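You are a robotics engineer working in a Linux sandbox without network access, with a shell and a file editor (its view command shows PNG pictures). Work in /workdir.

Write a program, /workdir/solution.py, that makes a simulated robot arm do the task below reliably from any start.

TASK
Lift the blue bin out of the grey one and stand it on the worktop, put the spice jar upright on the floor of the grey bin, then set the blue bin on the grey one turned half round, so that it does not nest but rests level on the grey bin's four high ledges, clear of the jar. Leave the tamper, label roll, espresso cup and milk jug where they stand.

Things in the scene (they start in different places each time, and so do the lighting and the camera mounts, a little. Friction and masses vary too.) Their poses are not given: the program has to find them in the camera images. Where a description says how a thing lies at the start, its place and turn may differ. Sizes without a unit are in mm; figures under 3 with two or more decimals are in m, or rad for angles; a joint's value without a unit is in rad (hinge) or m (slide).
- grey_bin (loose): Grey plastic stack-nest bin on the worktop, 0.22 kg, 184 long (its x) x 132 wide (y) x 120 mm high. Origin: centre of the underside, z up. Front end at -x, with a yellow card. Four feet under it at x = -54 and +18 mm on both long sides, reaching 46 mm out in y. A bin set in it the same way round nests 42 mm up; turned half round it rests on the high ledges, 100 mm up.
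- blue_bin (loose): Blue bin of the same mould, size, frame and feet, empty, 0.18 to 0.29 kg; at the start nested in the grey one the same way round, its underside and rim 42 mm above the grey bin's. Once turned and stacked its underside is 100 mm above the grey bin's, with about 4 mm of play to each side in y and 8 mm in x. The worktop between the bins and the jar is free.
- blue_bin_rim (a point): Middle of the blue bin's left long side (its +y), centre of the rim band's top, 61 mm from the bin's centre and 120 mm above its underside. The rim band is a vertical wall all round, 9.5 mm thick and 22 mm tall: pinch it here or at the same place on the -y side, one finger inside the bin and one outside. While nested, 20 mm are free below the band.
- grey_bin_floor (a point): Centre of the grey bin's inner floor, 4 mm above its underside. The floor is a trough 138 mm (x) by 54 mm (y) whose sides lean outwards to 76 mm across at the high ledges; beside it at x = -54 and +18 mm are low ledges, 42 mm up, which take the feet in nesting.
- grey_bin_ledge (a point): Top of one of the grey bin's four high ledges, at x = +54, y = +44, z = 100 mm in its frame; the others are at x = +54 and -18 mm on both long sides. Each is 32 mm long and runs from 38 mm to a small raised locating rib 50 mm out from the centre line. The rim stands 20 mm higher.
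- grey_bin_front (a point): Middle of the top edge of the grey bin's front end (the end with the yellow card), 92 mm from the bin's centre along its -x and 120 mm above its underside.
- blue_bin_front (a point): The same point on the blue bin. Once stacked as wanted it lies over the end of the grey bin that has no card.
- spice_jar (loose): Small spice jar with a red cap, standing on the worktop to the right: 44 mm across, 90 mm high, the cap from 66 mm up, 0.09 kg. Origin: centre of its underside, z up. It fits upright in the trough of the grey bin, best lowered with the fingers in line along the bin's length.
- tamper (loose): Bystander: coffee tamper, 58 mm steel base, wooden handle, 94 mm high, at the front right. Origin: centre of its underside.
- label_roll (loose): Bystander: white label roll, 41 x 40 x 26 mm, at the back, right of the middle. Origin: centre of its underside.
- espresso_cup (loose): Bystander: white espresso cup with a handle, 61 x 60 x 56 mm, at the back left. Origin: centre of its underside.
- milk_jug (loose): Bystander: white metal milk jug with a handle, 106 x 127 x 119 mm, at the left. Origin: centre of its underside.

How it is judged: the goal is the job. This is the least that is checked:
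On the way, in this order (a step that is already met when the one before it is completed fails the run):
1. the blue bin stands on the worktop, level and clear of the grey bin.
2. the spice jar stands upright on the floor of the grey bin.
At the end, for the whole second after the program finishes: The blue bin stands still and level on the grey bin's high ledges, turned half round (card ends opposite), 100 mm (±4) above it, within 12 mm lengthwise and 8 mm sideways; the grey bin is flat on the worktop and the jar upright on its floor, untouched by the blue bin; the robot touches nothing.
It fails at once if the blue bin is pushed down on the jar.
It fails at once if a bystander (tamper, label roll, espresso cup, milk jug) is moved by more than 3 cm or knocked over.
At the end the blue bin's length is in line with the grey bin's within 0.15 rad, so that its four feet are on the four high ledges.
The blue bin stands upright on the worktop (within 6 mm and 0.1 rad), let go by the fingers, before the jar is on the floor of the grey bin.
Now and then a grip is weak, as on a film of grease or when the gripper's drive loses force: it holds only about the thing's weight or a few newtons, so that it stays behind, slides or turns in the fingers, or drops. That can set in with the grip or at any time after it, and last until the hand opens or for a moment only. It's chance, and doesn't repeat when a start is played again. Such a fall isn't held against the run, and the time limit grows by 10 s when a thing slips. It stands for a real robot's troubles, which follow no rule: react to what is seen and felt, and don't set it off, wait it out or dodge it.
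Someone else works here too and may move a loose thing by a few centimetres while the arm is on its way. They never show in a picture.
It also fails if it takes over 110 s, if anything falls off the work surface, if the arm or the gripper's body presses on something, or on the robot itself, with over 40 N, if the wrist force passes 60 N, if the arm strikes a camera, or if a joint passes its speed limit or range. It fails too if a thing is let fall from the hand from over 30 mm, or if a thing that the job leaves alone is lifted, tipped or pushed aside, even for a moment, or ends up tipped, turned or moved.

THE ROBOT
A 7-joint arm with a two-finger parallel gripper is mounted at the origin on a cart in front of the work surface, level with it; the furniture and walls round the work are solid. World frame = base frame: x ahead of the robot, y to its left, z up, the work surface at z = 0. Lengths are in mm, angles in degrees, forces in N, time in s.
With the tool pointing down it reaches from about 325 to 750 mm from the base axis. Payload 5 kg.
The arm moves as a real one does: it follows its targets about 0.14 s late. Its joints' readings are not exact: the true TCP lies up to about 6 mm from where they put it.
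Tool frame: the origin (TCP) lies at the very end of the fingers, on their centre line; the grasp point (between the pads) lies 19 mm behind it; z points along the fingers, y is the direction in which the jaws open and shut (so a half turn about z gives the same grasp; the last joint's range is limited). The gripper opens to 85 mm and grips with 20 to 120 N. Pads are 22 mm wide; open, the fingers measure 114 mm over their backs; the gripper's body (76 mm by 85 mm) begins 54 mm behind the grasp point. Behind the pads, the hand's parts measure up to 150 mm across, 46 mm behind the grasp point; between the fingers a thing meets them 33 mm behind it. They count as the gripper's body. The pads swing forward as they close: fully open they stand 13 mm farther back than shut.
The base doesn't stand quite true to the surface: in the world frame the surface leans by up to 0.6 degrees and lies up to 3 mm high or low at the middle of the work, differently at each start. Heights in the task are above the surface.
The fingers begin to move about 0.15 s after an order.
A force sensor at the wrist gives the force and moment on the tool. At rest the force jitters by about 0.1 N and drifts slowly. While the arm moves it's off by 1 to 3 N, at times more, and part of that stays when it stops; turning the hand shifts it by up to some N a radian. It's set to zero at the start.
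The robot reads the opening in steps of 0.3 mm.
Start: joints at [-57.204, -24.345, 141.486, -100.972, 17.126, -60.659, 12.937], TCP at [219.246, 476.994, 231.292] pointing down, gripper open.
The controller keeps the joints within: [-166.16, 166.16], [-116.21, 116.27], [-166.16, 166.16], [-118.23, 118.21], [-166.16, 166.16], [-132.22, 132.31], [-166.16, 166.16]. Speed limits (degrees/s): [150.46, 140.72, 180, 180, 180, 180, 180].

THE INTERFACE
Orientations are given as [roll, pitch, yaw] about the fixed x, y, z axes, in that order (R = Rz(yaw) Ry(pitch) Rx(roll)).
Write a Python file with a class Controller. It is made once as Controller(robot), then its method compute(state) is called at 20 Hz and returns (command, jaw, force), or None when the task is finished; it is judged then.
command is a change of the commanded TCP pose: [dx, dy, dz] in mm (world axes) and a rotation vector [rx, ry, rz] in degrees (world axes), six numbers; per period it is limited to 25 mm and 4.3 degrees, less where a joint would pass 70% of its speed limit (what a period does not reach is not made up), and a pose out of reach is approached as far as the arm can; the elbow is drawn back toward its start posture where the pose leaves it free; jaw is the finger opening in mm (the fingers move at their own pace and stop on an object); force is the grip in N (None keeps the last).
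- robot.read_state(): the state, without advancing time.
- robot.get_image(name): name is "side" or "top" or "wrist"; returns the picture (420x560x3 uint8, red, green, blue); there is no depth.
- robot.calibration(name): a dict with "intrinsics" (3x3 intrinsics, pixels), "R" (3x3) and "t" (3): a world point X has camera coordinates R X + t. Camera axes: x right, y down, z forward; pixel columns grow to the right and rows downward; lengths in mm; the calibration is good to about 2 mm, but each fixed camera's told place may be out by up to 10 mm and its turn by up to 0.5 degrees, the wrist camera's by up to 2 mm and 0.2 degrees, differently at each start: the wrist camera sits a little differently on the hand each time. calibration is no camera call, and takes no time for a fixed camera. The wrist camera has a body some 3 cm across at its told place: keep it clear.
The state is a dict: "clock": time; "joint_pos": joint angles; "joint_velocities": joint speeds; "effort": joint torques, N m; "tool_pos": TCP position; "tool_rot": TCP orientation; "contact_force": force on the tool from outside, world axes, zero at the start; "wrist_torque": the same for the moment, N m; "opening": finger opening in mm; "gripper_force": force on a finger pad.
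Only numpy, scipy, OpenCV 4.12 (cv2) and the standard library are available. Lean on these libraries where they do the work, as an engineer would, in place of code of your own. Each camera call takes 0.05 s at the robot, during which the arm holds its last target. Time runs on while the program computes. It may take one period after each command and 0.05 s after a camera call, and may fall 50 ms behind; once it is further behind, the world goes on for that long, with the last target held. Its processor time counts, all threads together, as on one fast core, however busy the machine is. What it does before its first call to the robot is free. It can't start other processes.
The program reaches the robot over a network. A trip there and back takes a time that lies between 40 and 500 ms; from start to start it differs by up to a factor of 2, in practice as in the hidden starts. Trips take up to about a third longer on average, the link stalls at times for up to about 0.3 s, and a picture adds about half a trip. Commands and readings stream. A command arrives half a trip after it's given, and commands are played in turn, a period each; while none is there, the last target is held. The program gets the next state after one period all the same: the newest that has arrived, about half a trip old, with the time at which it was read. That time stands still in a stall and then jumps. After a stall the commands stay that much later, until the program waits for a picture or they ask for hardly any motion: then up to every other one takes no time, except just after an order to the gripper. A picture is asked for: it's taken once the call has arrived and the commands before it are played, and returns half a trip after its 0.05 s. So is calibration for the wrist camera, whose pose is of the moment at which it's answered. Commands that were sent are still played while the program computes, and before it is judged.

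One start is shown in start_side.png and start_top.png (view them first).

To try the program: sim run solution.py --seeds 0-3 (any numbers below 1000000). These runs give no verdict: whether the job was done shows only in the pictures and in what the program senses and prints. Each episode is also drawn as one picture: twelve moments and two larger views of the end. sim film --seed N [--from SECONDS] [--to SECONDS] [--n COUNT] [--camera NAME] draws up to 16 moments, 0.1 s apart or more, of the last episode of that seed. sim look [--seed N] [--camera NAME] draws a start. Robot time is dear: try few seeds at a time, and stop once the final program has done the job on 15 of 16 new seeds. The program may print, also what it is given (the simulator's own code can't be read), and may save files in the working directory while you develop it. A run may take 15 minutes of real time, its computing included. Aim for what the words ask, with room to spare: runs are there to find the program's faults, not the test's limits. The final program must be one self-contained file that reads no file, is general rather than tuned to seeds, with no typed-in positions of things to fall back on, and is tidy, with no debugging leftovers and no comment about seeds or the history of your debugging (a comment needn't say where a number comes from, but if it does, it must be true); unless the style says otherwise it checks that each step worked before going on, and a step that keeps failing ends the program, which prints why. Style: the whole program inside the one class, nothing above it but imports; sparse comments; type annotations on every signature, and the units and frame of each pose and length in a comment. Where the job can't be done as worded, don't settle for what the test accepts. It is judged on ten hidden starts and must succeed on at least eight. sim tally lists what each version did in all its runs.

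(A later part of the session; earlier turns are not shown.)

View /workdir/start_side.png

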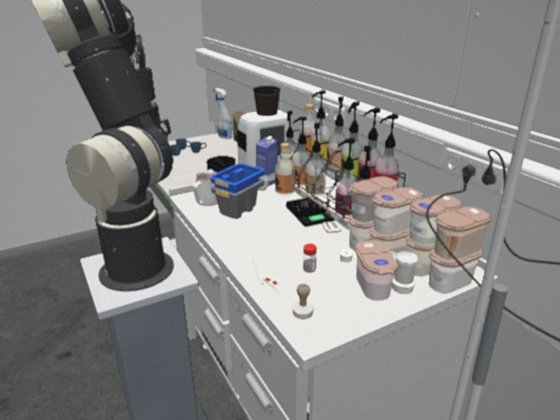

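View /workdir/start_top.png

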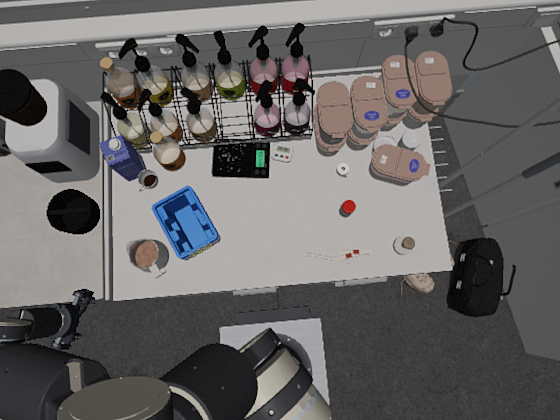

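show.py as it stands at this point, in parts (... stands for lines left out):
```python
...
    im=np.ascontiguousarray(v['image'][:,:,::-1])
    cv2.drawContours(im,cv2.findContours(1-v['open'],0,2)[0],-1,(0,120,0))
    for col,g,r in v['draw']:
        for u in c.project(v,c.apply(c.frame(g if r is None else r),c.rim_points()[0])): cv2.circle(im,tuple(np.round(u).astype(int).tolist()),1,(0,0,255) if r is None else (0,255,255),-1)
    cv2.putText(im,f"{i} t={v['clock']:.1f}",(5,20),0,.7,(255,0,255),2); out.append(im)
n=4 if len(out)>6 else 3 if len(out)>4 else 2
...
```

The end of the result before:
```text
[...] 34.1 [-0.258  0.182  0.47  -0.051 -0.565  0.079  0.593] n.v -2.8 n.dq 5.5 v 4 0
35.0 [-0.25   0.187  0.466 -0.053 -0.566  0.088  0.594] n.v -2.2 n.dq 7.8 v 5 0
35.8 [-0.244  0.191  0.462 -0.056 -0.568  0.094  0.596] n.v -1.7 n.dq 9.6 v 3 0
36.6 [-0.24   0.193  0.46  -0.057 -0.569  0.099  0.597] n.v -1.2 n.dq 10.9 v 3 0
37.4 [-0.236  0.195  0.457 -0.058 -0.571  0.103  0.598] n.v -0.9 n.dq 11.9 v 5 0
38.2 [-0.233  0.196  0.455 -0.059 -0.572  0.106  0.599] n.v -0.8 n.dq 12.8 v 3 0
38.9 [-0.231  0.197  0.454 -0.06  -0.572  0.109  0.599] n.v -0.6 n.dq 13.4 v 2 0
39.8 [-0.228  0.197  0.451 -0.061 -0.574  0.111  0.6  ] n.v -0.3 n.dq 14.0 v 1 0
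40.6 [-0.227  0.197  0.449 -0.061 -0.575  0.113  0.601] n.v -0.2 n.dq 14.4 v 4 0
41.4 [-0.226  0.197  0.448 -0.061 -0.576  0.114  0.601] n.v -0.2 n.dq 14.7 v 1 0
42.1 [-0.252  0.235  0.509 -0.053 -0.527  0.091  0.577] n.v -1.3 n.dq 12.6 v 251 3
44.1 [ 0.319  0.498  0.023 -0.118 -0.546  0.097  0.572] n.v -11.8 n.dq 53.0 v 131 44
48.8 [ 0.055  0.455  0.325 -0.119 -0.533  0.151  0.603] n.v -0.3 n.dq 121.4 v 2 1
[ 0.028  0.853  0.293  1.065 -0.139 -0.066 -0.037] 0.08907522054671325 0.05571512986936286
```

```bash
cd /workdir; cat > prof.py <<'E'
import sys,numpy as np,cv2
from ld import load
from solution import Controller
np.set_printoptions(precision=1,suppress=True,linewidth=190)
c=Controller(None); D=load(sys.argv[1]); rows=[]
for i in map(int,sys.argv[2].split(',')):
    v=D['views'][i]; v['image']=v['image'].astype('f4')
    for col,g,r in v['draw']:
        if r is None: r=g
        pl=c.frame(c.shifted(r,z=118.5)); im=c.rectify(v,v['image'],pl,(-105,-80),.25,(840,640))[...,::-1].astype('u1').copy()
        for hx,hy in ((92,66),(82.5,56.5)):
            for t in np.arange(-1,1,.06):
                for x,y in ((hx,t*hy),(-hx,t*hy),(t*hx,hy),(t*hx,-hy)): cv2.circle(im,(round((y+80)*4),round((x+105)*4)),1,(0,255,255),-1)
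        rows.append(im[::-1,::-1]); print(i,col,r)
cv2.imwrite('m.png',np.hstack(rows))
E
python3 prof.py 1798555_5 1,4,10; python3 lg.py 1798555_5 7 8.4 2
```

View /workdir/m.png

```text
1 blue [452.2 161.9  43.9 -33.2  -0.2  -0.3]
4 blue [435.3 -48.2  33.5 -30.2  -1.    0.9]
10 grey [452.4 163.3   4.2 -33.4   0.8  -0.3]
7.09 [496.6 206.2 148.4 -33.2] [496.6 206.1 148.4] [ 2.8 -5.2 -0.2] [-0.19 -0.12 -0.06] 0.0 36.0 0.0
7.19 [496.6 206.2 148.4 -33.2] [496.6 206.1 148.3] [ 3.2 -5.3  0. ] [-0.19 -0.11 -0.06] 0.0 36.0 0.0
7.29 [496.6 206.2 148.4 -33.2] [496.6 206.1 148.3] [ 2.9 -5.1 -0.4] [-0.19 -0.09 -0.06] 0.0 36.0 0.0
7.38 [496.6 206.2 148.4 -33.2] [496.6 206.2 148.4] [ 3.2 -5.5 -0.1] [-0.18 -0.11 -0.05] 0.0 25.1 0.0
7.49 [496.6 206.2 148.4 -33.2] [496.6 206.2 148.4] [ 3.3 -3.5 -0.2] [ 0.44 -0.39 -0.19] 0.0 8.9 14.6
7.58 [496.6 206.2 148.4 -33.2] [496.6 206.2 148.4] [ 3.6 -5.3 -0.3] [-0.1  -0.23 -0.04] 0.0 7.5 79.7
7.70 [496.6 206.2 148.4 -33.2] [496.6 206.2 148.4] [ 3.3 -5.3  0.1] [-0.1  -0.21 -0.05] 0.0 7.5 79.8
7.79 [496.6 206.2 148.4 -33.2] [496.6 206.2 148.4] [ 3.5 -5.2  0. ] [-0.09 -0.22 -0.03] 0.0 7.5 79.8
7.89 [496.6 206.2 148.4 -33.2] [496.6 206.2 148.4] [ 3.5 -5.2  0.2] [-0.07 -0.24 -0.04] 0.0 7.5 79.8
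7.99 [496.6 206.2 148.4 -33.2] [496.6 206.2 148.4] [ 3.4 -5.3  0.1] [-0.06 -0.25 -0.05] 0.0 7.5 79.8
```

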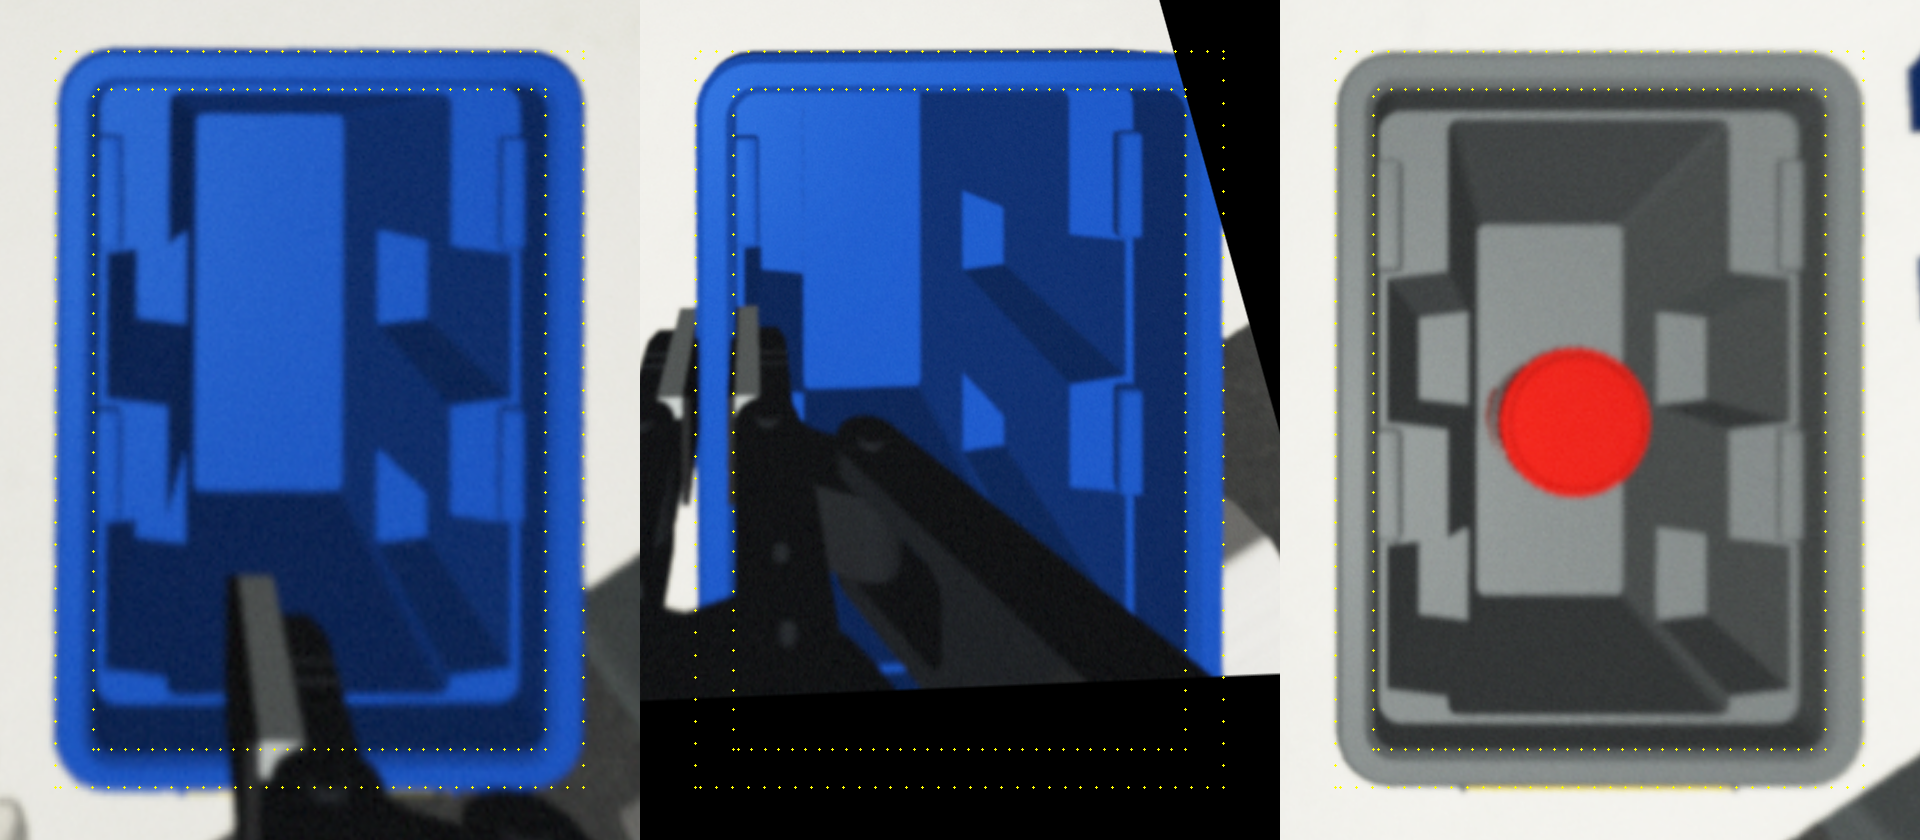

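```bash
cd /workdir; python3 - <<'E'
from ed import *
sub("    # Bin frame, mm.","    def compute",'''    # Bin frame, mm.
    HALF, FLOOR_HALF, BASE_HALF = np.array([92.0, 66.0]), np.array([69.0, 27.0]), np.array([74.0, 46.0])
    RIM_Z, NEST_Z, LEDGE_Z, FLOOR_Z = 120.0, 42.0, 100.0, 4.0
    BAND, BAND_Z, EDGE_Z = 9.5, 98.0, 118.5  # the band's thickness, its foot, and the outline of its rounded top
    PINCH_X, PINCH_Y, PINCH_Z = 13.0, 61.25, 104.5  # between the ribs, where the inner finger can go deepest
    # Jar frame, mm.
    JAR_R, JAR_H, CAP_TOP_R, JAR_GRIP_Z = 22.0, 90.0, 20.7, 56.0
    # Jaw openings, mm, and grips, N.
    BIN_JAW, JAR_JAW, BIN_GRIP, JAR_GRIP = 36.0, 70.0, 80.0, 40.0
    # Hand yaw less the TCP's bearing from the base, degrees, that keeps the last joint in range.
    YAW_RANGE = (-122.0, 158.0)
    # TCP distances from the base, mm: nearer than ELBOW_ROOM the elbow may be at its limit.
    ELBOW_ROOM, REACH = 488.0, 750.0
    # Obstacle map: world x, y of cell (0, 0), mm; cell size, mm; rows (x) and columns (y).
    MAP_ORIGIN, MAP_CELL, MAP_SHAPE = np.array([150.0, -750.0]), 4.0, (175, 340)
    TRIES = 4

    def __init__(self, robot: Any) -> None:
        self.robot = robot
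        self.state: dict[str, Any] = {}
        self.target = np.zeros(6)  # commanded hand pose
        self.jaw, self.grip = 85.0, self.BIN_GRIP
        self.held: float | None = None  # opening on the thing held, mm
        self.blue, self.grey, self.jar = np.zeros(6), np.zeros(6), np.zeros(6)  # latest poses
        self.nested, self.jar_in = True, False
        self.mount = np.eye(4)  # wrist camera in the hand frame, mm
        self.intrinsics = np.eye(3)
        # Maps of the distance (mm) to anything on the worktop, and to anything bulky but the jar.
        self.clearance, self.bulky_clearance = np.zeros(self.MAP_SHAPE), np.zeros(self.MAP_SHAPE)
        self.steps = self.run()

''')
sub("    def pinch(","    # Pictures",'''    def roomy(self, pose: np.ndarray) -> np.ndarray:
        """The hand pose, raised by up to 60 mm where that keeps the elbow off its limit."""
        needed = 10.0 + np.sqrt(max(self.ELBOW_ROOM ** 2 - pose[:2] @ pose[:2], 0.0))
        return self.at_height(pose, np.clip(needed, pose[2], pose[2] + 60.0))

    def pinch(self, bin_pose: np.ndarray, turned: bool) -> np.ndarray:
        """The hand pose on the rim with the bin to the hand's right; turned: the camera is over the card end."""
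        matrix = self.frame(bin_pose) @ self.frame(np.array([self.PINCH_X, 0, 0, 180.0 * turned, 0, 0]))
        return self.shifted(self.pose_of(matrix, 0.0), 0.0, self.PINCH_Y, self.PINCH_Z)

    def relative(self, pose: np.ndarray, base: np.ndarray, near_yaw: float = 0.0) -> np.ndarray:
        """The pose in the frame of the base pose."""
        return self.pose_of(np.linalg.inv(self.frame(base)) @ self.frame(pose), near_yaw)

    def hand_for(self, goal: np.ndarray, held: np.ndarray) -> np.ndarray:
        """The hand pose that brings a thing held at that pose (hand frame) to the goal (world)."""
        return self.pose_of(self.frame(goal) @ np.linalg.inv(self.frame(held)), self.target[3])

''')
sub("    def fixed_view","    def hide",'''    @staticmethod
    def extrinsics(told: dict[str, np.ndarray]) -> np.ndarray:
        return np.vstack([np.c_[told["R"], told["t"]], [0, 0, 0, 1]])

    @staticmethod
    def make_view(image: np.ndarray, intrinsics: np.ndarray, extrinsics: np.ndarray) -> View:
        """P projects world mm to pixels, eye is the camera's place (world, mm), open marks what is not hidden."""
        return {"image": image.astype(np.float32), "P": intrinsics @ extrinsics[:3],
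                "eye": np.linalg.inv(extrinsics)[:3, 3], "open": np.ones(image.shape[:2], np.uint8)}

    def fixed_view(self, name: str) -> View:
        told = self.robot.calibration(name)
        return self.make_view(self.robot.get_image(name), told["intrinsics"], self.extrinsics(told))

    def look(self, tolerance: float = 6.0) -> Steps:
        """A wrist picture, taken once the hand is within tolerance (mm) of its target if it can get there."""
        reached, image = yield from self.settle(tolerance, self.robot.get_image)
        hand = self.frame(self.hand())
        view = self.make_view(image, self.intrinsics, np.linalg.inv(hand @ self.mount))
        view["hand"], view["reached"] = self.hand(), reached
        gap = self.state["opening"] / 2
        for side in (-1, 1):
            # Boxes round a finger and its linkage: hand frame, mm.
            for half_x, ys, zs in ((13, (gap - 2, gap + 12), (-1, 50)), (19, (0, gap + 34), (50, 100))):
                corners = [(x, side * y, z) for x in (-half_x, half_x) for y in ys for z in zs]
                self.hide(view, self.apply(hand, corners))
        return view

''')
sub("    def rim_points","    # Finding the jar",'''    def bin_edges(self, eye: np.ndarray) -> tuple[np.ndarray, np.ndarray, np.ndarray]:
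        """Points on the rim's outline and the floor's edges as seen from the eye (bin frame, mm).

        Also returns their outward normals and which of them are on the rim.
        """
        points, normals = [], []
        for half, z, corner in ((self.HALF, self.EDGE_Z, 16), (self.FLOOR_HALF, self.FLOOR_Z, 6)):
            for axis in (0, 1):
                along = np.arange(corner - half[1 - axis], half[1 - axis] - corner + 1, 3.0)
                for side in (-1, 1):
                    from_outside = z == self.EDGE_Z and side * eye[axis] > half[axis]
                    edge = np.full((len(along), 3), self.BAND_Z if from_outside else z)
                    edge[:, axis], edge[:, 1 - axis] = side * half[axis], along
                    points.append(edge)
                    normals.append(np.tile(side * np.eye(3)[axis], (len(along), 1)))
        points, normals = np.vstack(points), np.vstack(normals)
        on_rim = points[:, 2] > self.FLOOR_Z
        at_ledges = points + (eye - points) * (self.LEDGE_Z - self.FLOOR_Z) / (eye[2] - self.FLOOR_Z)
        seen = on_rim | np.all(np.abs(at_ledges[:, :2]) < [73, 35], axis=1)
        return points[seen], normals[seen], on_rim[seen]

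    def fit_bin(self, view: View, colour: str, guess: np.ndarray, z_spread: float, tilt_spread: float,
                reaches: tuple[float, ...] = (5.0, 3.0, 2.0)) -> tuple[np.ndarray | None, int]:
        """The bin pose fitted to edges sought within each of the reaches (mm) in turn, and how many points agree.

        The spreads (mm, degrees) say how well the guess's height and tilt are known. No pose if it fits badly.
        """
        shade, usable = self.shading(view, colour)
        shade = cv2.GaussianBlur(shade, (0, 0), 0.7)
        rim = prior = self.shifted(guess, z=self.RIM_Z)
        weights = 3.0 / np.array([100, 100, z_spread, 100, tilt_spread, tilt_spread])
        for reach in reaches:
            matrix = self.frame(rim)
            lift = np.array([0, 0, self.RIM_Z])
            points, normals, on_rim = self.bin_edges(self.apply(np.linalg.inv(matrix), view["eye"]) + lift)
            points = points - lift
            offsets = np.arange(-reach - 0.5, reach + 0.6, 0.25)
            lines = self.project(view, self.apply(matrix, points[:, None] + normals[:, None] * offsets[:, None]))
            visible = self.sample(usable, lines).min(axis=1) > 0
            fall = -np.gradient(self.sample(shade, lines), 0.25, axis=1)
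            if colour == "grey":
                fall[on_rim] = np.abs(fall[on_rim])
            fall = cv2.GaussianBlur(fall, (7, 1), 1.5)
            peak = fall.argmax(axis=1)
            found = visible & (peak > 0) & (peak < len(offsets) - 1) & (fall.max(axis=1) > 3.0)
            if (found & on_rim).sum() < 20:
                return None, 0
            model, edges = points[found], lines[found, peak[found]]
            along = (self.project(view, self.apply(matrix, model + np.cross(normals[found], [0, 0, 1])))
                     - self.project(view, self.apply(matrix, model)))
            across = along[:, ::-1] * [1, -1] / np.linalg.norm(along, axis=1, keepdims=True)

            def residuals(pose: np.ndarray) -> np.ndarray:
                misses = np.sum((self.project(view, self.apply(self.frame(pose), model)) - edges) * across, axis=1)
                return np.r_[misses / np.sqrt(1 + np.abs(misses)), (pose - prior) * weights]

            rim = least_squares(residuals, rim, method="lm", max_nfev=60, xtol=1e-5, ftol=1e-4).x
        agree = np.abs(residuals(rim)[:-6]) < 1.0
        on_ends = np.abs(normals[found][agree & on_rim[found], 0]) > 0.5
        if len(on_ends) < 0.6 * (visible & on_rim).sum() or on_ends.sum() < 6 or (~on_ends).sum() < 12:
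            return None, 0
        return self.shifted(rim, z=-self.RIM_Z), int(agree.sum())

    def find_bin(self, view: View, colour: str, guess: np.ndarray, z_spread: float = 10.0,
                 tilt_spread: float = 3.0) -> np.ndarray | None:
        return self.fit_bin(view, colour, self.search_rim(view, colour, guess), z_spread, tilt_spread)[0]

    def fit_fallen_blue(self, view: View, outline: np.ndarray) -> np.ndarray | None:
        """Pose, but for a half turn, of the blue bin with that outline, leaning by up to some 40 degrees."""
        angles = np.radians(np.arange(0, 360, 10))
        ring = np.c_[np.cos(angles), np.sin(angles)]
        rim = np.c_[np.sign(ring + 1e-6) * (self.HALF - 12) + 12 * ring, np.zeros(len(ring))]
        band = np.vstack([rim, rim - [0, 0, self.RIM_Z - self.BAND_Z]])
        extent = (outline @ ring.T).max(axis=0)
        centre, size, angle = cv2.minAreaRect(self.unproject(view, outline, 160.0).astype(np.float32))

        def residuals(pose: np.ndarray) -> np.ndarray:
            return (self.project(view, self.apply(self.frame(pose), band)) @ ring.T).max(axis=0) - extent

        best, best_count = None, 0
        for tilt in [(0.0, 0.0), *(25.0 * ring[::6])]:
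            start = np.r_[centre, 160.0, angle + 90.0 * (size[0] < size[1]), tilt]
            rough = least_squares(residuals, start, loss="cauchy", f_scale=2.0, max_nfev=25).x
            pose, count = self.fit_bin(view, "blue", self.shifted(rough, z=-self.RIM_Z), 50.0, 30.0, (8, 5, 3, 2))
            if count > best_count:
                best, best_count = pose, count
        return best

    def right_way_round(self, view: View, blue: np.ndarray, doubt: float) -> np.ndarray:
        """The pose, turned half round if the high ledges then lie on patches brighter by that share."""
        shade, usable = self.shading(view, "blue")
        xs = np.r_[np.arange(-30, -5, 3), np.arange(42, 70, 3)]
        ledges = np.array([[(x, y, self.LEDGE_Z) for x in xs] for y in (-47, -44, -41, 41, 44, 47)])
        brightness = []
        for points in (ledges, ledges * [-1, -1, 1]):
            pixels = self.project(view, self.apply(self.frame(blue), points))
            seen = self.sample(usable, pixels) > 0
            brightness.append(self.sample(shade, pixels)[seen].sum() / max(seen.sum(), 1))
        self.say(f"ledges {np.round(brightness)}")
        if brightness[1] < (1 + doubt) * brightness[0]:
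            return blue
        return np.r_[blue[:3], self.wrap(blue[3] + 180), blue[4:]]

    def blue_in_hand(self, view: View, turned: bool) -> np.ndarray | None:
        """The held bin's pose in the hand frame, allowing that it has turned about the pinch."""
        nominal = np.linalg.inv(self.frame(self.pinch(np.zeros(6), turned)))
        best, best_count = None, 0
        for roll, pitch in [(0, 0), (8, 0), (16, 0), (0, 10), (0, -10), (0, 20), (0, -20), (10, 12), (10, -12)]:
            turn = self.frame(np.array([0, 0, 0, 0, roll, pitch]))
            guess = self.pose_of(self.frame(view["hand"]) @ turn @ nominal, 0.0)
            pose, count = self.fit_bin(view, "blue", guess, 5.0, 8.0, (8.0, 4.0, 2.0))
            if count > best_count:
                best, best_count = self.relative(pose, view["hand"], 180.0 * turned), count
                if self.tilt(best) < 3.0 and roll == pitch == 0:
                    break
        self.say(f"in hand {best} {best_count}")
        return best

''')
rep('''            view["jar"] = (round(miss, 2), np.round(size, 1))\n''','')
sub("        self.obstacles = 1 - on_map","    def cells",'''        self.clearance = cv2.distanceTransform(on_map(free, 0.0), cv2.DIST_L2, 5) * self.MAP_CELL
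        # Thin marks are flat litter; the jar is no obstacle to its own grasp.
        bulky = cv2.morphologyEx(1 - on_map(free, 60.0), cv2.MORPH_OPEN,
                                 cv2.getStructuringElement(cv2.MORPH_ELLIPSE, (9, 9)))
        cv2.circle(bulky, self.cells(self.jar[:2])[::-1].tolist(), round(2 * self.JAR_R / self.MAP_CELL), 0, -1)
        self.bulky_clearance = cv2.distanceTransform(1 - bulky, cv2.DIST_L2, 5) * self.MAP_CELL

''')
sub("    def footprint",None,'''    def read_map(self, grid: np.ndarray, points: np.ndarray) -> np.ndarray:
        cells = self.cells(points)
        return grid[cells[..., 0], cells[..., 1]]

    def footprint(self, pose: np.ndarray, half: np.ndarray) -> np.ndarray:
        """World x, y (mm) of a grid over a rectangle with those half sides (mm) at the pose."""
        grid = [(x, y, 0) for x in np.linspace(-1, 1, 9) for y in np.linspace(-1, 1, 7)]
        return self.apply(self.frame(pose), grid * np.r_[half, 0])[:, :2]

    def gap_to(self, bin_pose: np.ndarray, points: np.ndarray) -> np.ndarray:
        """Distance (mm) of world x, y points from a bin's outline."""
        local = (points - bin_pose[:2]) @ self.frame(self.level(bin_pose))[:2, :2]
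        return np.linalg.norm(np.maximum(np.abs(local) - self.HALF, 0), axis=-1)

    def stacked_pose(self) -> np.ndarray:
        return self.level(self.grey) + [0, 0, self.LEDGE_Z, 180, 0, 0]

    def pinch_sides(self, bin_pose: np.ndarray) -> list[bool]:
        """The values of turned with which the bin can be pinched at that pose, the easier one first."""
        ways = []
        for turned in (False, True):
            grasp = self.in_range(self.pinch(bin_pose, turned))
            if grasp is None:
                continue
            outer_finger = self.apply(self.frame(grasp), [(x, y, 0) for x in (-11, 11) for y in (20, 32)])
            if grasp[2] > self.grey[2] + self.RIM_Z + 8 or self.gap_to(self.grey, outer_finger[:, :2]).min() > 2:
                ways.append((abs(grasp[3] - np.degrees(np.arctan2(grasp[1], grasp[0])) - 10), turned))
        return [turned for _, turned in sorted(ways)]

    def parking_place(self, turned: bool) -> np.ndarray:
        """A clear pose for the blue bin, pinched that way, from which it can be pinched again for stacking."""
        places = np.mgrid[340:640:10, -420:300:10].reshape(2, -1).T.astype(float)
        places = places[self.read_map(self.clearance, places) > self.HALF[1]]
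        stacking = self.pinch_sides(self.stacked_pose())[0]
        best, best_score = None, -np.inf
        for yaw in np.arange(-180.0, 180.0, 10.0):
            pose = np.array([0, 0, self.grey[2], yaw, 0, 0])
            rim, base = (places[:, None] + self.footprint(pose, half) for half in (self.HALF, self.BASE_HALF))
            gaps = [self.read_map(self.clearance, base) + 10, self.gap_to(self.grey, rim)]
            if not self.jar_in:
                gaps.append(np.linalg.norm(rim - self.jar[:2], axis=-1) - self.JAR_R - 15)
            gap = np.min(gaps, axis=(0, 2))
            score = np.minimum(gap, 65.0) - 0.04 * np.linalg.norm(places - self.grey[:2], axis=1)
            score[gap < 22] = -np.inf
            for grasp in (self.pinch(pose, turned), self.pinch(pose, stacking)):
                hands = places + grasp[:2]
                bearing = np.degrees(np.arctan2(hands[:, 1], hands[:, 0]))
                turn = self.wrap(grasp[3] - bearing - np.mean(self.YAW_RANGE))
                spare = np.ptp(self.YAW_RANGE) / 2 - np.abs(turn)
                # Swinging the elbow out, as short reaches need, uses up the wrist's range at one end.
                cramped = self.ELBOW_ROOM - 8 - np.linalg.norm(hands, axis=1)
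                score -= 0.5 * np.maximum(25 - spare, 0) + 0.4 * np.maximum(cramped, 0)
                score[(spare < 8) | (cramped > np.where(turn > 80, 0, 70)) | (cramped < -220)] = -np.inf
            if score.max(initial=-np.inf) > best_score:
                best, best_score = np.r_[places[score.argmax()], pose[2:]], score.max()
        if best is None:
            raise RuntimeError("no free place on the worktop for the blue bin")
        return best

    def jar_grasp(self) -> np.ndarray:
        """The hand pose on the jar that leaves fingers and camera the most room."""
        # Discs (hand frame x, y and radius, mm) for the fingers, their linkage and the camera, which rides high.
        discs = np.array([[0, 42, 14], [0, -42, 14], [0, 62, 8], [0, -62, 8], [85, -9, 0]], float)
        best, best_score = None, -np.inf
        for turn in np.arange(-180.0, 180.0, 10.0):
            grasp = self.in_range(np.r_[self.jar[:2], self.jar[2] + self.JAR_GRIP_Z, self.grey[3] + 90 + turn, 0, 0])
            if grasp is None:
                continue
            centres = self.apply(self.frame(grasp), discs * [1, 1, 0])[:, :2]
            gaps = self.read_map(self.bulky_clearance, centres)
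            gaps[:4] = np.minimum(gaps[:4], self.gap_to(self.blue, centres[:4]))
            score = min((gaps - discs[:, 2]).min(), 40.0) - 0.04 * (abs(grasp[3] - self.target[3]) + abs(turn))
            if score > best_score:
                best, best_score = grasp, score
        return best

    def jar_drop(self) -> np.ndarray:
        """The hand pose, fingers along the trough, with the jar as gripped standing on the grey bin's floor."""
        spots = [self.level(self.shifted(self.grey, x, 0, self.FLOOR_Z + self.JAR_GRIP_Z)) for x in (0, 18, -18)]
        spot = max(spots, key=lambda pose: min(np.linalg.norm(pose[:2]), self.ELBOW_ROOM))
        poses = [self.in_range(spot + [0, 0, 0, turn, 0, 0]) for turn in (90, -90)]
        return max((pose for pose in poses if pose is not None), key=lambda pose: pose[3])

    # Motion

    def wait(self, periods: int) -> Steps:
        for _ in range(periods):
            yield np.zeros(6)

    def command(self, pose: np.ndarray) -> np.ndarray:
        turn = self.frame(pose)[:3, :3] @ self.frame(self.target)[:3, :3].T
        step = np.r_[pose[:3] - self.target[:3], Rotation.from_matrix(turn).as_rotvec(degrees=True)]
        self.target = pose
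        return step

    def lost(self) -> bool:
        return self.held is not None and self.state["opening"] < 0.6 * self.held

    def move(self, *poses: np.ndarray, speed: float = 260.0, pivot: float = 0.0, limit: float = np.inf) -> Steps:
        """Goes through the hand poses at speed (mm/s), turning about the point at pivot (hand frame y, mm).

        Returns False, having stopped, if the thing held is lost or the force changes by more than limit.
        """
        corners = [self.shifted(pose, y=pivot) for pose in (self.target, *poses)]
        track = [corners[0]]
        for start, end in zip(corners, corners[1:]):
            seconds = max(np.linalg.norm(end[:3] - start[:3]) / speed, np.linalg.norm(end[3:] - start[3:]) / 70.0)
            track.extend(np.linspace(start, end, int(np.ceil(seconds * 20)) + 1)[1:])
        ramp = np.convolve(np.ones(6), np.ones(4)) / 24
        padded = np.pad(track, ((len(ramp) - 2, len(ramp) - 1), (0, 0)), mode="edge")
        force = np.array(self.state["contact_force"])
        for pose in np.lib.stride_tricks.sliding_window_view(padded, len(ramp), axis=0) @ ramp:
            if self.lost() or np.linalg.norm(self.state["contact_force"] - force) > limit:
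                return False
            yield self.command(self.shifted(pose, y=-pivot))
        return True

    def travel(self, pose: np.ndarray, height: float, pivot: float = 0.0) -> Steps:
        """Goes to the hand pose, crossing at no less than height (world z, mm) and not cutting close to the base."""
        start, end = (self.at_height(end, max(height, end[2])) for end in (self.target, pose))
        middle = (start + end) / 2
        radius = min(np.linalg.norm(start[:2]), np.linalg.norm(end[:2]), self.ELBOW_ROOM)
        middle[:2] *= max(1.0, radius / np.linalg.norm(middle[:2]))
        middle = self.shifted(self.shifted(middle, y=-pivot) + (
            self.shifted(start, y=pivot) - start + self.shifted(end, y=pivot) - end) / 2)
        return (yield from self.move(start, self.roomy(middle), end, pose, pivot=pivot))

    def settle(self, tolerance: float, call: Callable[[str], Any]) -> Steps:
        """Brings the hand within tolerance (mm) of its target, making up what the arm's controller left out.

        The wrist camera call returns once all commands are played. Returns whether the hand is there, and its answer.
        """
        goal, last, corrections = self.target, None, 0
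        for _ in range(6):
            yield from self.wait(7 if last is None else 3)
            answer = call("wrist")
            self.state = self.robot.read_state()
            error = (self.hand() - goal) * [1, 1, 1, 3, 3, 3]
            if np.abs(error).max() < tolerance:
                return True, answer
            self.say(f"off {error}")
            if np.abs(error).max() < 8 and (last is None or np.abs(error - last).max() > 0.6):
                last = error
                continue
            self.target, last, corrections = self.hand(), None, corrections + 1
            if corrections > 2:
                break
            yield from self.move(goal, speed=100.0)
        return False, answer

    def lower(self, pose: np.ndarray) -> Steps:
        """Goes down to the hand pose, slowly at the end; backs off and returns False if something is in the way."""
        near = self.shifted(pose, z=9.0)
        down = self.target[2] < near[2] + 3 or (yield from self.move(near, speed=130.0, limit=14.0))
        if down and (yield from self.move(pose, speed=35.0, limit=10.0)):
            return True
        yield self.command(self.at_height(self.target, max(self.target[2], self.hand()[2]) + 3))
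        return False

    def touch_down(self, pose: np.ndarray, margin: float) -> Steps:
        """Lowers the thing held until it is felt to stand, as is expected within margin (mm) of the hand pose."""
        if not (yield from self.lower(self.at_height(pose, pose[2] + margin))):
            return False
        force = self.state["contact_force"][2]
        yield from self.wait(7)
        self.robot.calibration("wrist")
        self.state = self.robot.read_state()
        if self.state["contact_force"][2] - force > 5.0:
            yield self.command(self.at_height(self.target, self.hand()[2] + 0.3))
            self.say("touch early")
            return True
        force = self.state["contact_force"][2]
        offset = np.clip(self.hand()[2] - self.target[2], -0.2, 0.3)
        for _ in range(200):
            z = self.hand()[2] - offset
            if self.lost() or z < pose[2] - margin - 1.5:
                break
            if self.state["contact_force"][2] - force > 2.5:
                self.say(f"touch at {z - pose[2]:.1f}")
                yield self.command(self.at_height(self.target, z + 0.1))
                return True
            # Contact is stiff and readings are late, so the target never leads the reading by much.
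            yield self.command(self.at_height(self.target, min(self.target[2], max(self.target[2] - 0.2, z - 0.7))))
        return False

    def set_jaw(self, opening: float) -> Steps:
        """Moves the fingers towards the opening (mm) and waits until they stand."""
        self.held, self.jaw = None, opening
        start, history = self.state["opening"], []
        for _ in range(50):
            yield np.zeros(6)
            now = self.state["opening"]
            history.append((self.state["clock"], now))
            earlier = [past for clock, past in history if clock < self.state["clock"] - 0.12]
            if abs(now - opening) < 3 or (abs(now - start) > 3 and earlier and abs(now - earlier[-1]) < 0.4):
                return

    def close_on(self, width: float, grip: float) -> Steps:
        """Grips a thing of that width (mm); False if it is not between the fingers or the grip is feeble."""
        self.grip = grip
        yield from self.wait(3)
        yield from self.set_jaw(0.0)
        self.say(f"closed {self.state['opening']:.1f} {self.state['gripper_force']:.1f}")
        if not -4.5 < self.state["opening"] - width < 2.0 or self.state["gripper_force"] < 0.3 * grip:
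            return False
        self.held = self.state["opening"]
        return True

    def let_go(self, opening: float, rise: float) -> Steps:
        """Opens the fingers (mm) and draws them back by rise (mm)."""
        yield from self.set_jaw(opening)
        yield from self.move(self.shifted(self.target, z=rise))

    def look_down_on(self, place: np.ndarray, height: float) -> Steps:
        """A picture round the world x, y place (mm), with the TCP at that height (mm) and the fingers open."""
        self.held, self.jaw = None, 85.0
        yield from self.move(self.at_height(self.target, max(self.target[2], 300.0)))
        yaw = np.degrees(np.arctan2(place[1], place[0])) + 90.0
        pose = self.shifted(np.r_[place[:2], height, yaw, 0.0, 0.0], x=-35.0)
        yield from self.travel(self.roomy(pose), 300.0)
        return (yield from self.look())

    # The blue bin

    def seek_blue(self, place: np.ndarray) -> Steps:
        """Finds the blue bin after it fell near the world x, y place (mm)."""
        self.nested = False
        for height in (330.0, 330.0, 400.0, 330.0):
            view = yield from self.look_down_on(place, height)
            outline = max(self.outlines(self.blue_mask(view)), key=cv2.contourArea, default=None)
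            if outline is None:
                place = (self.grey[:2] + self.blue[:2]) / 2
                continue
            centre = self.unproject(view, outline, 140.0).mean(axis=0)
            blue = self.fit_fallen_blue(view, outline)
            if blue is not None and self.tilt(blue) < 42:
                self.blue = self.right_way_round(view, blue, 0.0)
                self.say(f"fallen {self.blue}")
                return
            place = centre
        raise RuntimeError("the blue bin is out of sight or lies on its side")

    def pinch_blue(self, turned: bool) -> np.ndarray | None:
        return self.in_range(self.pinch(self.level(self.blue) if self.tilt(self.blue) < 2 else self.blue, turned))

    def watch_blue(self, turned: bool) -> Steps:
        """Updates the blue bin's pose from above that pinch."""
        self.jaw = self.BIN_JAW
        grasp = self.pinch_blue(turned)
        hover = self.roomy(self.shifted(self.target if grasp is None else grasp, -15.0, -15.0, 105.0))
        yield from self.travel(hover, min(hover[2], self.grey[2] + 260.0))
        view = yield from self.look(4.0)
        blue = self.find_bin(view, "blue", self.blue)
        self.say(f"blue {blue}")
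        if blue is None:
            yield from self.seek_blue(self.blue[:2])
            return
        self.blue = self.right_way_round(view, blue, 0.1)
        if self.nested:
            self.grey = self.at_height(self.level(self.blue), self.blue[2] - self.NEST_Z)

    def pick_blue(self, turned: bool) -> Steps:
        """Pinches the blue bin as last seen and lifts it a little. Returns what went wrong, or None."""
        grasp = self.pinch_blue(turned)
        self.jaw = self.BIN_JAW
        yield from self.travel(self.shifted(grasp, z=34.0), grasp[2] + 50.0)
        view = yield from self.look(1.5)
        blue = self.find_bin(view, "blue", self.blue, 1.0, 0.5)
        self.say(f"blue {blue}")
        if not view["reached"]:
            return "the hand does not reach the blue bin"
        if blue is None:
            return "the blue bin is not where it was"
        shift, self.blue = np.linalg.norm(blue[:2] - self.blue[:2]), blue
        grasp = self.pinch_blue(turned)
        if shift > 8 or grasp is None:
            return "the blue bin has moved"
        if not (yield from self.lower(grasp)):
            yield from self.let_go(self.BIN_JAW, 34.0)
            return "the fingers met something at the blue bin"
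        if not (yield from self.close_on(self.BAND, self.BIN_GRIP)):
            yield from self.let_go(self.BIN_JAW, 34.0)
            return "no firm grip on the blue bin"
        yield from self.move(self.at_height(grasp, grasp[2] + 12.0), speed=60.0)
        held = self.blue_in_hand((yield from self.look()), turned)
        if self.lost() or held is None or self.tilt(held) > 5 or abs(held[2] + self.PINCH_Z) > 5:
            yield from self.move(self.at_height(grasp, grasp[2] + 8.0))
            yield from self.let_go(self.BIN_JAW, 34.0)
            return "the blue bin slid in the fingers"
        return None

    def carry_blue(self, pose: np.ndarray, height: float) -> Steps:
        """Takes the held bin to the hand pose, crossing with its underside at that height (world z, mm)."""
        lifted = self.at_height(self.target, max(self.target[2], height + self.PINCH_Z + 2 * self.tilt(self.target)))
        if lifted[2] > self.target[2] + 1 and not (yield from self.move(lifted, speed=200.0)):
            return False
        return (yield from self.travel(pose, height + self.PINCH_Z, -self.PINCH_Y))

    def dropped_blue(self) -> Steps:
        yield from self.seek_blue(self.shifted(self.hand(), y=-self.PINCH_Y)[:2])
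        return "the blue bin slipped out of the fingers"

    def stand_blue(self, turned: bool) -> Steps:
        """Stands the held bin on the worktop. Returns what went wrong, or None."""
        place = self.parking_place(turned)
        self.say(f"park {place}")
        self.nested = False
        grasp = self.in_range(self.pinch(place, turned))
        if (yield from self.carry_blue(self.shifted(grasp, z=42.0), self.grey[2] + self.RIM_Z + 18.0)):
            held = self.blue_in_hand((yield from self.look(2.5)), turned)
        if self.lost():
            return (yield from self.dropped_blue())
        if held is not None and self.tilt(held) < 5:
            yield from self.touch_down(self.hand_for(place, held), 3.0)
        else:
            # It hangs askew: bring its lowest corner to the worktop and let it settle.
            corners = [(x, y, 0) for x in (-1, 1) for y in (-1, 1)] * np.r_[self.BASE_HALF, 0]
            depth = self.PINCH_Z + 20 if held is None else -self.apply(self.frame(held), corners)[:, 2].min()
            yield from self.touch_down(self.at_height(grasp, place[2] + depth + 1.0), 3.0)
        self.blue = place
        yield from self.set_jaw(self.BIN_JAW)
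        yield from self.watch_blue(turned)
        return None

    def is_parked(self) -> bool:
        return (abs(self.blue[2] - self.grey[2]) < 10 and self.tilt(self.blue) < 3
                and self.gap_to(self.grey, self.footprint(self.blue, self.HALF)).min() > 12)

    def is_stacked(self) -> bool:
        x, y, z, yaw, _, _ = off = self.relative(self.blue, self.stacked_pose())
        self.say(f"stacked {off}")
        return abs(x) < 8 and abs(y) < 5 and abs(z) < 3.5 and abs(yaw) < 4 and self.tilt(off) < 2

    def any_pinch(self) -> bool:
        ways = self.pinch_sides(self.blue)
        if not ways:
            raise RuntimeError("the hand cannot get at the blue bin's rim")
        return ways[0]

    def park_blue(self) -> Steps:
        if self.is_parked():
            return None
        yield from self.watch_blue(self.any_pinch())
        turned = self.any_pinch()
        trouble = (yield from self.pick_blue(turned)) or (yield from self.stand_blue(turned))
        return trouble or (None if self.is_parked() else "the blue bin does not stand clear and level")

    def stacking_pinch(self) -> bool | None:
        """How to pinch the blue bin so as to take it straight on to the grey one, if that can be done."""
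        ways = [turned for turned in self.pinch_sides(self.stacked_pose()) if turned in self.pinch_sides(self.blue)]
        return ways[0] if ways else None

    def stack_blue(self) -> Steps:
        if self.is_stacked():
            return None
        turned = self.stacking_pinch()
        yield from self.watch_blue(self.any_pinch() if turned is None else turned)
        turned = self.stacking_pinch()
        if turned is None:
            turned = self.any_pinch()
            return ((yield from self.pick_blue(turned)) or (yield from self.stand_blue(turned))
                    or "the blue bin had to be stood down for another pinch")
        trouble = yield from self.pick_blue(turned)
        if trouble:
            return trouble
        # Held back and to the right, the bin leaves the grey one's left side and far end in view.
        height = self.grey[2] + self.RIM_Z + 18.0
        for aside in (-48.0, -90.0, -70.0):
            over = self.at_height(self.in_range(self.pinch(self.stacked_pose(), turned)), height + self.PINCH_Z)
            if (yield from self.carry_blue(self.shifted(over, -30.0, aside), height)):
                view = yield from self.look(1.5)
            if self.lost():
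                return (yield from self.dropped_blue())
            held, grey = self.blue_in_hand(view, turned), self.find_bin(view, "grey", self.grey, 1.0, 0.3)
            self.say(f"grey {grey}")
            if held is None or self.tilt(held) > 5:
                break
            if grey is None:
                continue
            shift, self.grey = np.linalg.norm(grey[:2] - self.grey[:2]), grey
            if shift > 10:
                continue
            grasp = self.hand_for(self.stacked_pose(), held)
            yield from self.move(self.at_height(grasp, grasp[2] + 34.0), speed=110.0)
            if not (yield from self.touch_down(grasp, 2.5)):
                break
            self.blue = self.stacked_pose()
            yield from self.set_jaw(self.BIN_JAW)
            yield from self.watch_blue(turned)
            return None if self.is_stacked() else "the blue bin does not rest level on the ledges"
        if self.lost():
            return (yield from self.dropped_blue())
        return (yield from self.stand_blue(turned)) or "the blue bin could not be brought on to the ledges"

    # The jar

    def jar_is_in(self) -> bool:
        x, y, z = self.relative(self.jar, self.level(self.grey))[:3]
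        self.say(f"jar in {np.array([x, y, z])}")
        return abs(x) < self.FLOOR_HALF[0] - 15 and abs(y) < 10 and abs(z - self.FLOOR_Z) < 9

    def seek_jar(self, place: np.ndarray) -> Steps:
        """Finds the jar after it fell near the world x, y place (mm)."""
        for spot in (place, self.jar[:2], self.grey[:2]):
            view = yield from self.look_down_on(spot, 300.0)
            jar = self.find_jar(view, None, self.grey[2])
            if jar is not None and abs(jar[2] - self.grey[2]) < 14:
                self.jar = jar
                return
        raise RuntimeError("the jar is out of sight or lies on its side")

    def pick_jar(self) -> Steps:
        """Grips the jar by its cap. Returns what went wrong, or None."""
        self.jaw = self.JAR_JAW
        grasp = self.jar_grasp()
        yield from self.travel(self.shifted(grasp, x=-20.0, z=120.0), self.grey[2] + self.RIM_Z + 50.0)
        jar = self.find_jar((yield from self.look()), self.jar, self.blue[2])
        self.say(f"jar {jar}")
        if jar is None:
            yield from self.seek_jar(self.jar[:2])
            return "the jar is not where it was"
        shift, self.jar = np.linalg.norm(jar[:2] - self.jar[:2]), jar
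        grasp = self.jar_grasp() if shift > 20 else np.r_[jar[:2], jar[2] + self.JAR_GRIP_Z, grasp[3:]]
        yield from self.travel(self.shifted(grasp, z=58.0), grasp[2] + 80.0)
        view = yield from self.look(2.0)
        jar = self.find_jar(view, self.jar, self.blue[2])
        self.say(f"jar {jar}")
        if not view["reached"]:
            return "the hand does not reach the jar"
        if jar is None:
            return "the jar is not where it was"
        shift, self.jar = np.linalg.norm(jar[:2] - self.jar[:2]), jar
        if shift > 8:
            return "the jar has moved"
        grasp[:3] = jar[:3] + [0, 0, self.JAR_GRIP_Z]
        if not (yield from self.move(grasp, speed=100.0, limit=10.0)):
            yield from self.let_go(self.JAR_JAW, 58.0)
            return "the fingers met something at the jar"
        if not (yield from self.close_on(2 * self.JAR_R, self.JAR_GRIP)):
            yield from self.let_go(self.JAR_JAW, 58.0)
            return "no firm grip on the jar"
        yield from self.move(self.shifted(grasp, z=15.0), speed=80.0)
        held = self.jar_in_hand((yield from self.look()))
        if self.lost() or held is None or abs(held[2] + self.JAR_GRIP_Z) > 8:
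            yield from self.move(self.shifted(grasp, z=11.0))
            yield from self.let_go(self.JAR_JAW, 58.0)
            return "the jar slid in the fingers"
        return None

    def jar_in_hand(self, view: View) -> np.ndarray | None:
        """The held jar's pose in the hand frame; its outline is then hidden in the view."""
        jar = self.find_jar(view, view["hand"], view["hand"][2] - self.JAR_GRIP_Z)
        if jar is None or np.linalg.norm(jar[:2] - view["hand"][:2]) > 15:
            return None
        box = [(x, y, z) for x in (-22, 22) for y in (-22, 22) for z in (0, self.JAR_H)]
        self.hide(view, self.apply(self.frame(np.r_[jar[:3], view["hand"][3:]]), box))
        held = np.r_[self.relative(jar, view["hand"])[:3], 0.0, 0.0, 0.0]
        self.say(f"jar in hand {held[:3]}")
        return held

    def put_jar(self) -> Steps:
        if self.jar_is_in():
            return None
        trouble = yield from self.pick_jar()
        if trouble:
            return trouble
        height = self.grey[2] + self.RIM_Z + self.JAR_GRIP_Z + 30.0
        for _ in range(self.TRIES):
            if (yield from self.travel(self.roomy(self.shifted(self.at_height(self.jar_drop(), height), x=-30.0)), height)):
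                view = yield from self.look(2.0)
            if self.lost():
                yield from self.seek_jar(self.hand()[:2])
                return "the jar slipped out of the fingers"
            held, grey = self.jar_in_hand(view), self.find_bin(view, "grey", self.grey)
            self.say(f"grey {grey}")
            if grey is not None:
                shift, self.grey = np.linalg.norm(grey[:2] - self.grey[:2]), grey
                if shift < 15:
                    break
        else:
            raise RuntimeError("the grey bin is not to be found")
        drop = self.jar_drop()
        if held is None:
            held = np.array([0, 0, -self.JAR_GRIP_Z - 10, 0, 0, 0])
        drop = self.shifted(drop, -held[0], -held[1], -held[2] - self.JAR_GRIP_Z)
        yield from self.move(self.at_height(drop, height - 12.0), speed=130.0)
        yield from self.touch_down(drop, 3.0)
        yield from self.set_jaw(62.0)
        yield from self.travel(self.roomy(self.shifted(self.at_height(drop, height), x=-55.0)), height - 40.0)
        view = yield from self.look(3.0)
        grey = self.find_bin(view, "grey", self.grey)
        self.grey = self.grey if grey is None else grey
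        jar = self.find_jar(view, self.grey, self.grey[2] + self.FLOOR_Z)
        self.say(f"grey {grey}")
        if jar is None:
            yield from self.seek_jar(self.grey[:2])
        else:
            self.jar = jar
        return None if self.jar_is_in() else "the jar does not stand on the grey bin's floor"

    # The job

    def survey(self) -> None:
        self.target = self.hand()
        told = self.robot.calibration("wrist")
        self.state = self.robot.read_state()
        self.intrinsics = told["intrinsics"]
        self.mount = np.linalg.inv(self.extrinsics(told) @ self.frame(self.hand()))
        for _ in range(self.TRIES):
            view = self.fixed_view("top")
            blue, jar = self.spot_blue(view, self.NEST_Z), self.find_jar(view, None, 0.0)
            if blue is not None and jar is not None:
                self.blue, self.grey, self.jar = blue, self.at_height(blue, 0.0), self.at_height(jar, 0.0)
                self.map_worktop(view)
                return
        raise RuntimeError("the top camera does not show the blue bin and the jar")

    def insist(self, outcome: str, attempt: Callable[[], Steps]) -> Steps:
        """Repeats an attempt, which returns what went wrong or None, until it works."""
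        for _ in range(self.TRIES + 1):
            trouble = yield from attempt()
            self.say(trouble or outcome)
            if trouble is None:
                return
        raise RuntimeError(f"still, after several tries, {trouble}")

    def run(self) -> Steps:
        self.survey()
        yield from self.insist("the blue bin stands on the worktop", self.park_blue)
        yield from self.insist("the jar stands in the grey bin", self.put_jar)
        self.jar_in = True
        yield from self.insist("the blue bin rests on the ledges", self.stack_blue)
''')
rep("from typing import Any, Generator","from typing import Any, Callable, Generator")
rep('''        middle = self.shifted(self.shifted(middle, y=-pivot) + (
            self.shifted(start, y=pivot) - start + self.shifted(end, y=pivot) - end) / 2)
''','')
rep('''        middle = (start + end) / 2
''','''        middle = self.shifted((self.shifted(start, y=pivot) + self.shifted(end, y=pivot)) / 2, y=-pivot)
''')
rep("def fit_rim(s,v,c,g,*a,**k):\n        r=super().fit_rim(v,c,g,*a,**k); v['draw'].append((c,g,r)); return r","def fit_bin(s,v,c,g,*a,**k):\n        r=super().fit_bin(v,c,g,*a,**k); v['draw'].append((c,g,r[0])); return r",'devtail.py')
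rep("c.rim_points()[0]","c.bin_edges(c.apply(np.linalg.inv(c.frame(g if r is None else r)),v['eye']))[0]",'show.py')
E
cat > t2.py <<'E'
import numpy as np,time
from ld import load
from solution import Controller
np.set_printoptions(precision=1,suppress=True,linewidth=190)
c=Controller(None); c.state={'clock':0}; D=load('1798555_5')
for i,v in enumerate(D['views'][1:],1):
    v['image']=v['image'].astype('f4'); v['hand']=c.pose_of(v['hand'],0)
    for col,g,r in v['draw']:
        t=time.process_time(); p,n=c.fit_bin(v,col,g,10,3); print(i,col,r,'->',p,n,round(time.process_time()-t,3))
        if p is not None and col=='blue': c.right_way_round(v,p,0)
    if i in (3,4): c.blue_in_hand(v,False)
    if i in (8,9): c.jar_in_hand(v)
    if i in (6,7,10): print('jar',c.find_jar(v,None,1))
    if i in (1,11): t=time.process_time();print('fallen',c.fit_fallen_blue(v,max(c.outlines(c.blue_mask(v)),key=len)),time.process_time()-t)
E
python3 t2.py
sed -i 's/c.parking_place(False,False)/c.parking_place(False)/; s/c.obstacles\*100-(c.tall_clearance==0)/(c.clearance==0)*100-(c.bulky_clearance==0)/; s/c.footprint(p)/c.footprint(p,c.HALF)/; /^g=np.array/,$d' t1.py; python3 t1.py
```

```text
1 blue [452.2 161.9  43.9 -33.2  -0.2  -0.3] -> [451.3 164.2  43.8 -33.6   1.2   0.2] 233 0.015
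  0.0 s  ledges [164.  85.]
fallen [451.4 164.2  43.8 146.4   1.2   0.2] 0.15574370000000004
2 blue [452.2 162.   43.9 -33.2  -0.2  -0.2] -> [450.5 164.7  44.6 -33.5   0.8   0.3] 160 0.015
  0.0 s  ledges [164.  88.]
3 blue [450.  160.2  44.6 -33.5  -1.1   1.3] -> [451.4 162.4  45.2 -33.3   0.1   0. ] 122 0.012
  0.0 s  ledges [163.  68.]
  0.0 s  in hand [ -13.9  -61.4 -103.2   -0.1    0.1    0.1] 122
4 blue [435.3 -48.2  33.5 -30.2  -1.    0.9] -> [436.4 -45.2  34.5 -29.9   0.5  -0.3] 122 0.011
  0.0 s  ledges [173.  75.]
  0.0 s  in hand [ -13.9  -61.2 -103.4    0.     0.2   -0. ] 122
5 blue [435.6 -50.4   0.9 -30.1  -0.4  -0.2] -> [435.  -48.7   0.5 -30.3   0.7   0. ] 234 0.015
  0.0 s  ledges [176.  93.]
jar [ 543.2 -216.2   -2.4    0.     0.     0. ]
jar [ 542.7 -215.6   -1.5    0.     0.     0. ]
8 grey [451.1 165.    5.  -33.2   0.5  -0.2] -> [451.1 165.6   5.  -33.4   0.9  -0.2] 274 0.016
  0.0 s  jar in hand [  2.9  -0.7 -53.5]
9 grey [452.6 164.2   4.  -33.4  -0.1  -0.5] -> [451.  163.9   4.  -33.5   0.6  -0.1] 185 0.014
  0.0 s  jar in hand [  3.1  -0.5 -53.5]
10 grey [452.4 163.3   4.2 -33.4   0.8  -0.3] -> [452.4 163.5   4.2 -33.4   0.9  -0.3] 272 0.014
jar [451.9 165.1   8.2   0.    0.    0. ]
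11 blue [441.5 -39.6   5.1 -29.9   1.2  -1. ] -> [442.3 -39.2   4.2 -29.9   1.3  -1.2] 260 0.013
  0.0 s  ledges [162.  93.]
fallen [442.1 -39.    4.2 150.2   1.4  -1.1] 0.18449554899999998
12 blue [438.6 -46.9   2.4 -30.1   1.   -1. ] -> [437.6 -47.8   1.7 -30.    0.3  -0.4] 216 0.013
  0.0 s  ledges [179.  98.]
13 blue [439.2 -46.    2.3 -29.9   0.6  -0.8] -> [438.9 -46.1   1.7 -29.9   0.5  -0.4] 275 0.011
  0.0 s  ledges [163.  91.]
14 blue [438.3 -47.7   2.1 -30.1   0.6  -0.8] -> [437.2 -47.8   1.7 -29.9   0.4  -0.2] 196 0.013
  0.0 s  ledges [179. 100.]
15 blue None -> None 0 0.011
15 grey None -> None 0 0.011
1 [455.6 157.4  42.  -34.3   0.    0. ] [ 541.9 -217.9   -0.3    0.     0.     0. ] None [ 440. -360.    0.   60.    0.    0.] 0.14
2 [559.5 332.   42.   16.1   0.    0. ] [ 503.2 -364.2   -0.2    0.     0.     0. ] None [540.  80.   0. -90.   0.   0.] 0.24
3 [524.9 227.5  42.  -13.5   0.    0. ] [ 557.1 -268.7   -0.3    0.     0.     0. ] None [530. -30.   0. -70.   0.   0.] 0.16
4 [527.1  82.7  42.    6.5   0.    0. ] [ 537.8 -314.3   -0.3    0.     0.     0. ] None [ 510. -140.    0.  -80.    0.    0.] 0.1
5 [489.1  98.1  42.  -34.8   0.    0. ] [ 603.  -204.8   -0.1    0.     0.     0. ] None [ 460. -290.    0.  100.    0.    0.] 0.13
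6 [513.3 267.6  42.  -10.9   0.    0. ] [ 436.2 -324.4   -0.4    0.     0.     0. ] None [520. -40.   0. -60.   0.   0.] 0.18
9 [548.4 264.6  42.   -4.6   0.    0. ] [ 569.5 -251.1   -0.3    0.     0.     0. ] None [540.  30.   0.  90.   0.   0.] 0.18
10 [463.2 202.1  42.  -30.7   0.    0. ] [ 544.3 -240.2   -0.1    0.     0.     0. ] None [540. -50.   0. -80.   0.   0.] 0.11
11 [462.4 274.3  42.   38.2   0.    0. ] [ 449.8 -255.7   -0.4    0.     0.     0. ] None [520. -50.   0. -60.   0.   0.] 0.15
12 [533.6 153.6  42.   23.2   0.    0. ] [ 357.4 -394.6   -0.3    0.     0.     0. ] None [ 500. -190.    0.  -90.    0.    0.] 0.15
13 [521.  187.2  42.   -0.5   0.    0. ] [ 535.6 -280.7   -0.4    0.     0.     0. ] None [510. -60.   0.  70.   0.   0.] 0.12
14 [409.1 261.1  42.  -21.4   0.    0. ] [ 371.9 -378.6   -0.3    0.     0.     0. ] None [ 520. -140.    0.   70.    0.    0.] 0.18
15 [461.7 292.2  42.    4.5   0.    0. ] [ 589.8 -241.5   -0.3    0.     0.     0. ] None [530.  60.   0.  80.   0.   0.] 0.16
16 [526.9 144.9  42.  -14.7   0.    0. ] [ 567.5 -358.6   -0.1    0.     0.     0. ] None [ 500. -170.    0.  -80.    0.    0.] 0.13
17 [491.  212.8  42.   14.2   0.    0. ] [ 526.4 -254.2   -0.3    0.     0.     0. ] None [520. -50.   0. -60.   0.   0.] 0.15
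18 [532.8 292.4  42.  -31.4   0.    0. ] [ 478.4 -311.2   -0.     0.     0.     0. ] None [520. -60.   0. -60.   0.   0.] 0.21
19 [521.  176.   42.   -4.4   0.    0. ] [ 500.1 -181.1   -0.5    0.     0.     0. ] None [550. -20.   0. -90.   0.   0.] 0.12
20 [540.7 200.6  42.    4.7   0.    0. ] [ 556.5 -314.9   -0.2    0.     0.     0. ] None [540. -20.   0. -80.   0.   0.] 0.14
21 [488.  207.9  42.   -7.8   0.    0. ] [ 356.  -425.8   -0.4    0.     0.     0. ] None [ 500. -160.    0.  -70.    0.    0.] 0.15
22 [513.1 256.4  42.  -20.3   0.    0. ] [ 530.4 -182.    -0.4    0.     0.     0. ] None [530.  10.   0.  90.   0.   0.] 0.16
23 [545.5 223.9  42.   15.2   0.    0. ] [ 502.8 -369.9   -0.2    0.     0.     0. ] None [530. -30.   0. -70.   0.   0.] 0.17
24 [506.8 237.2  42.  -18.9   0.    0. ] [ 446.9 -356.2   -0.4    0.     0.     0. ] None [ 510. -140.    0.  -80.    0.    0.] 0.19
25 [546.2 177.4  42.   27.9   0.    0. ] [ 436.4 -309.3   -0.5    0.     0.     0. ] None [520. -90.   0. -70.   0.   0.] 0.15
26 [499.5 180.9  42.  -30.    0.    0. ] [ 440.7 -327.1   -0.2    0.     0.     0. ] None [520. -90.   0.  70.   0.   0.] 0.12
27 [484.3 202.6  42.  -12.4   0.    0. ] [ 564.2 -348.2   -0.2    0.     0.     0. ] None [540. -40.   0. -90.   0.   0.] 0.17
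28 [527.   95.1  42.    0.6   0.    0. ] [ 387.  -394.9   -0.2    0.     0.     0. ] None [ 530. -130.    0.  -90.    0.    0.] 0.15
```

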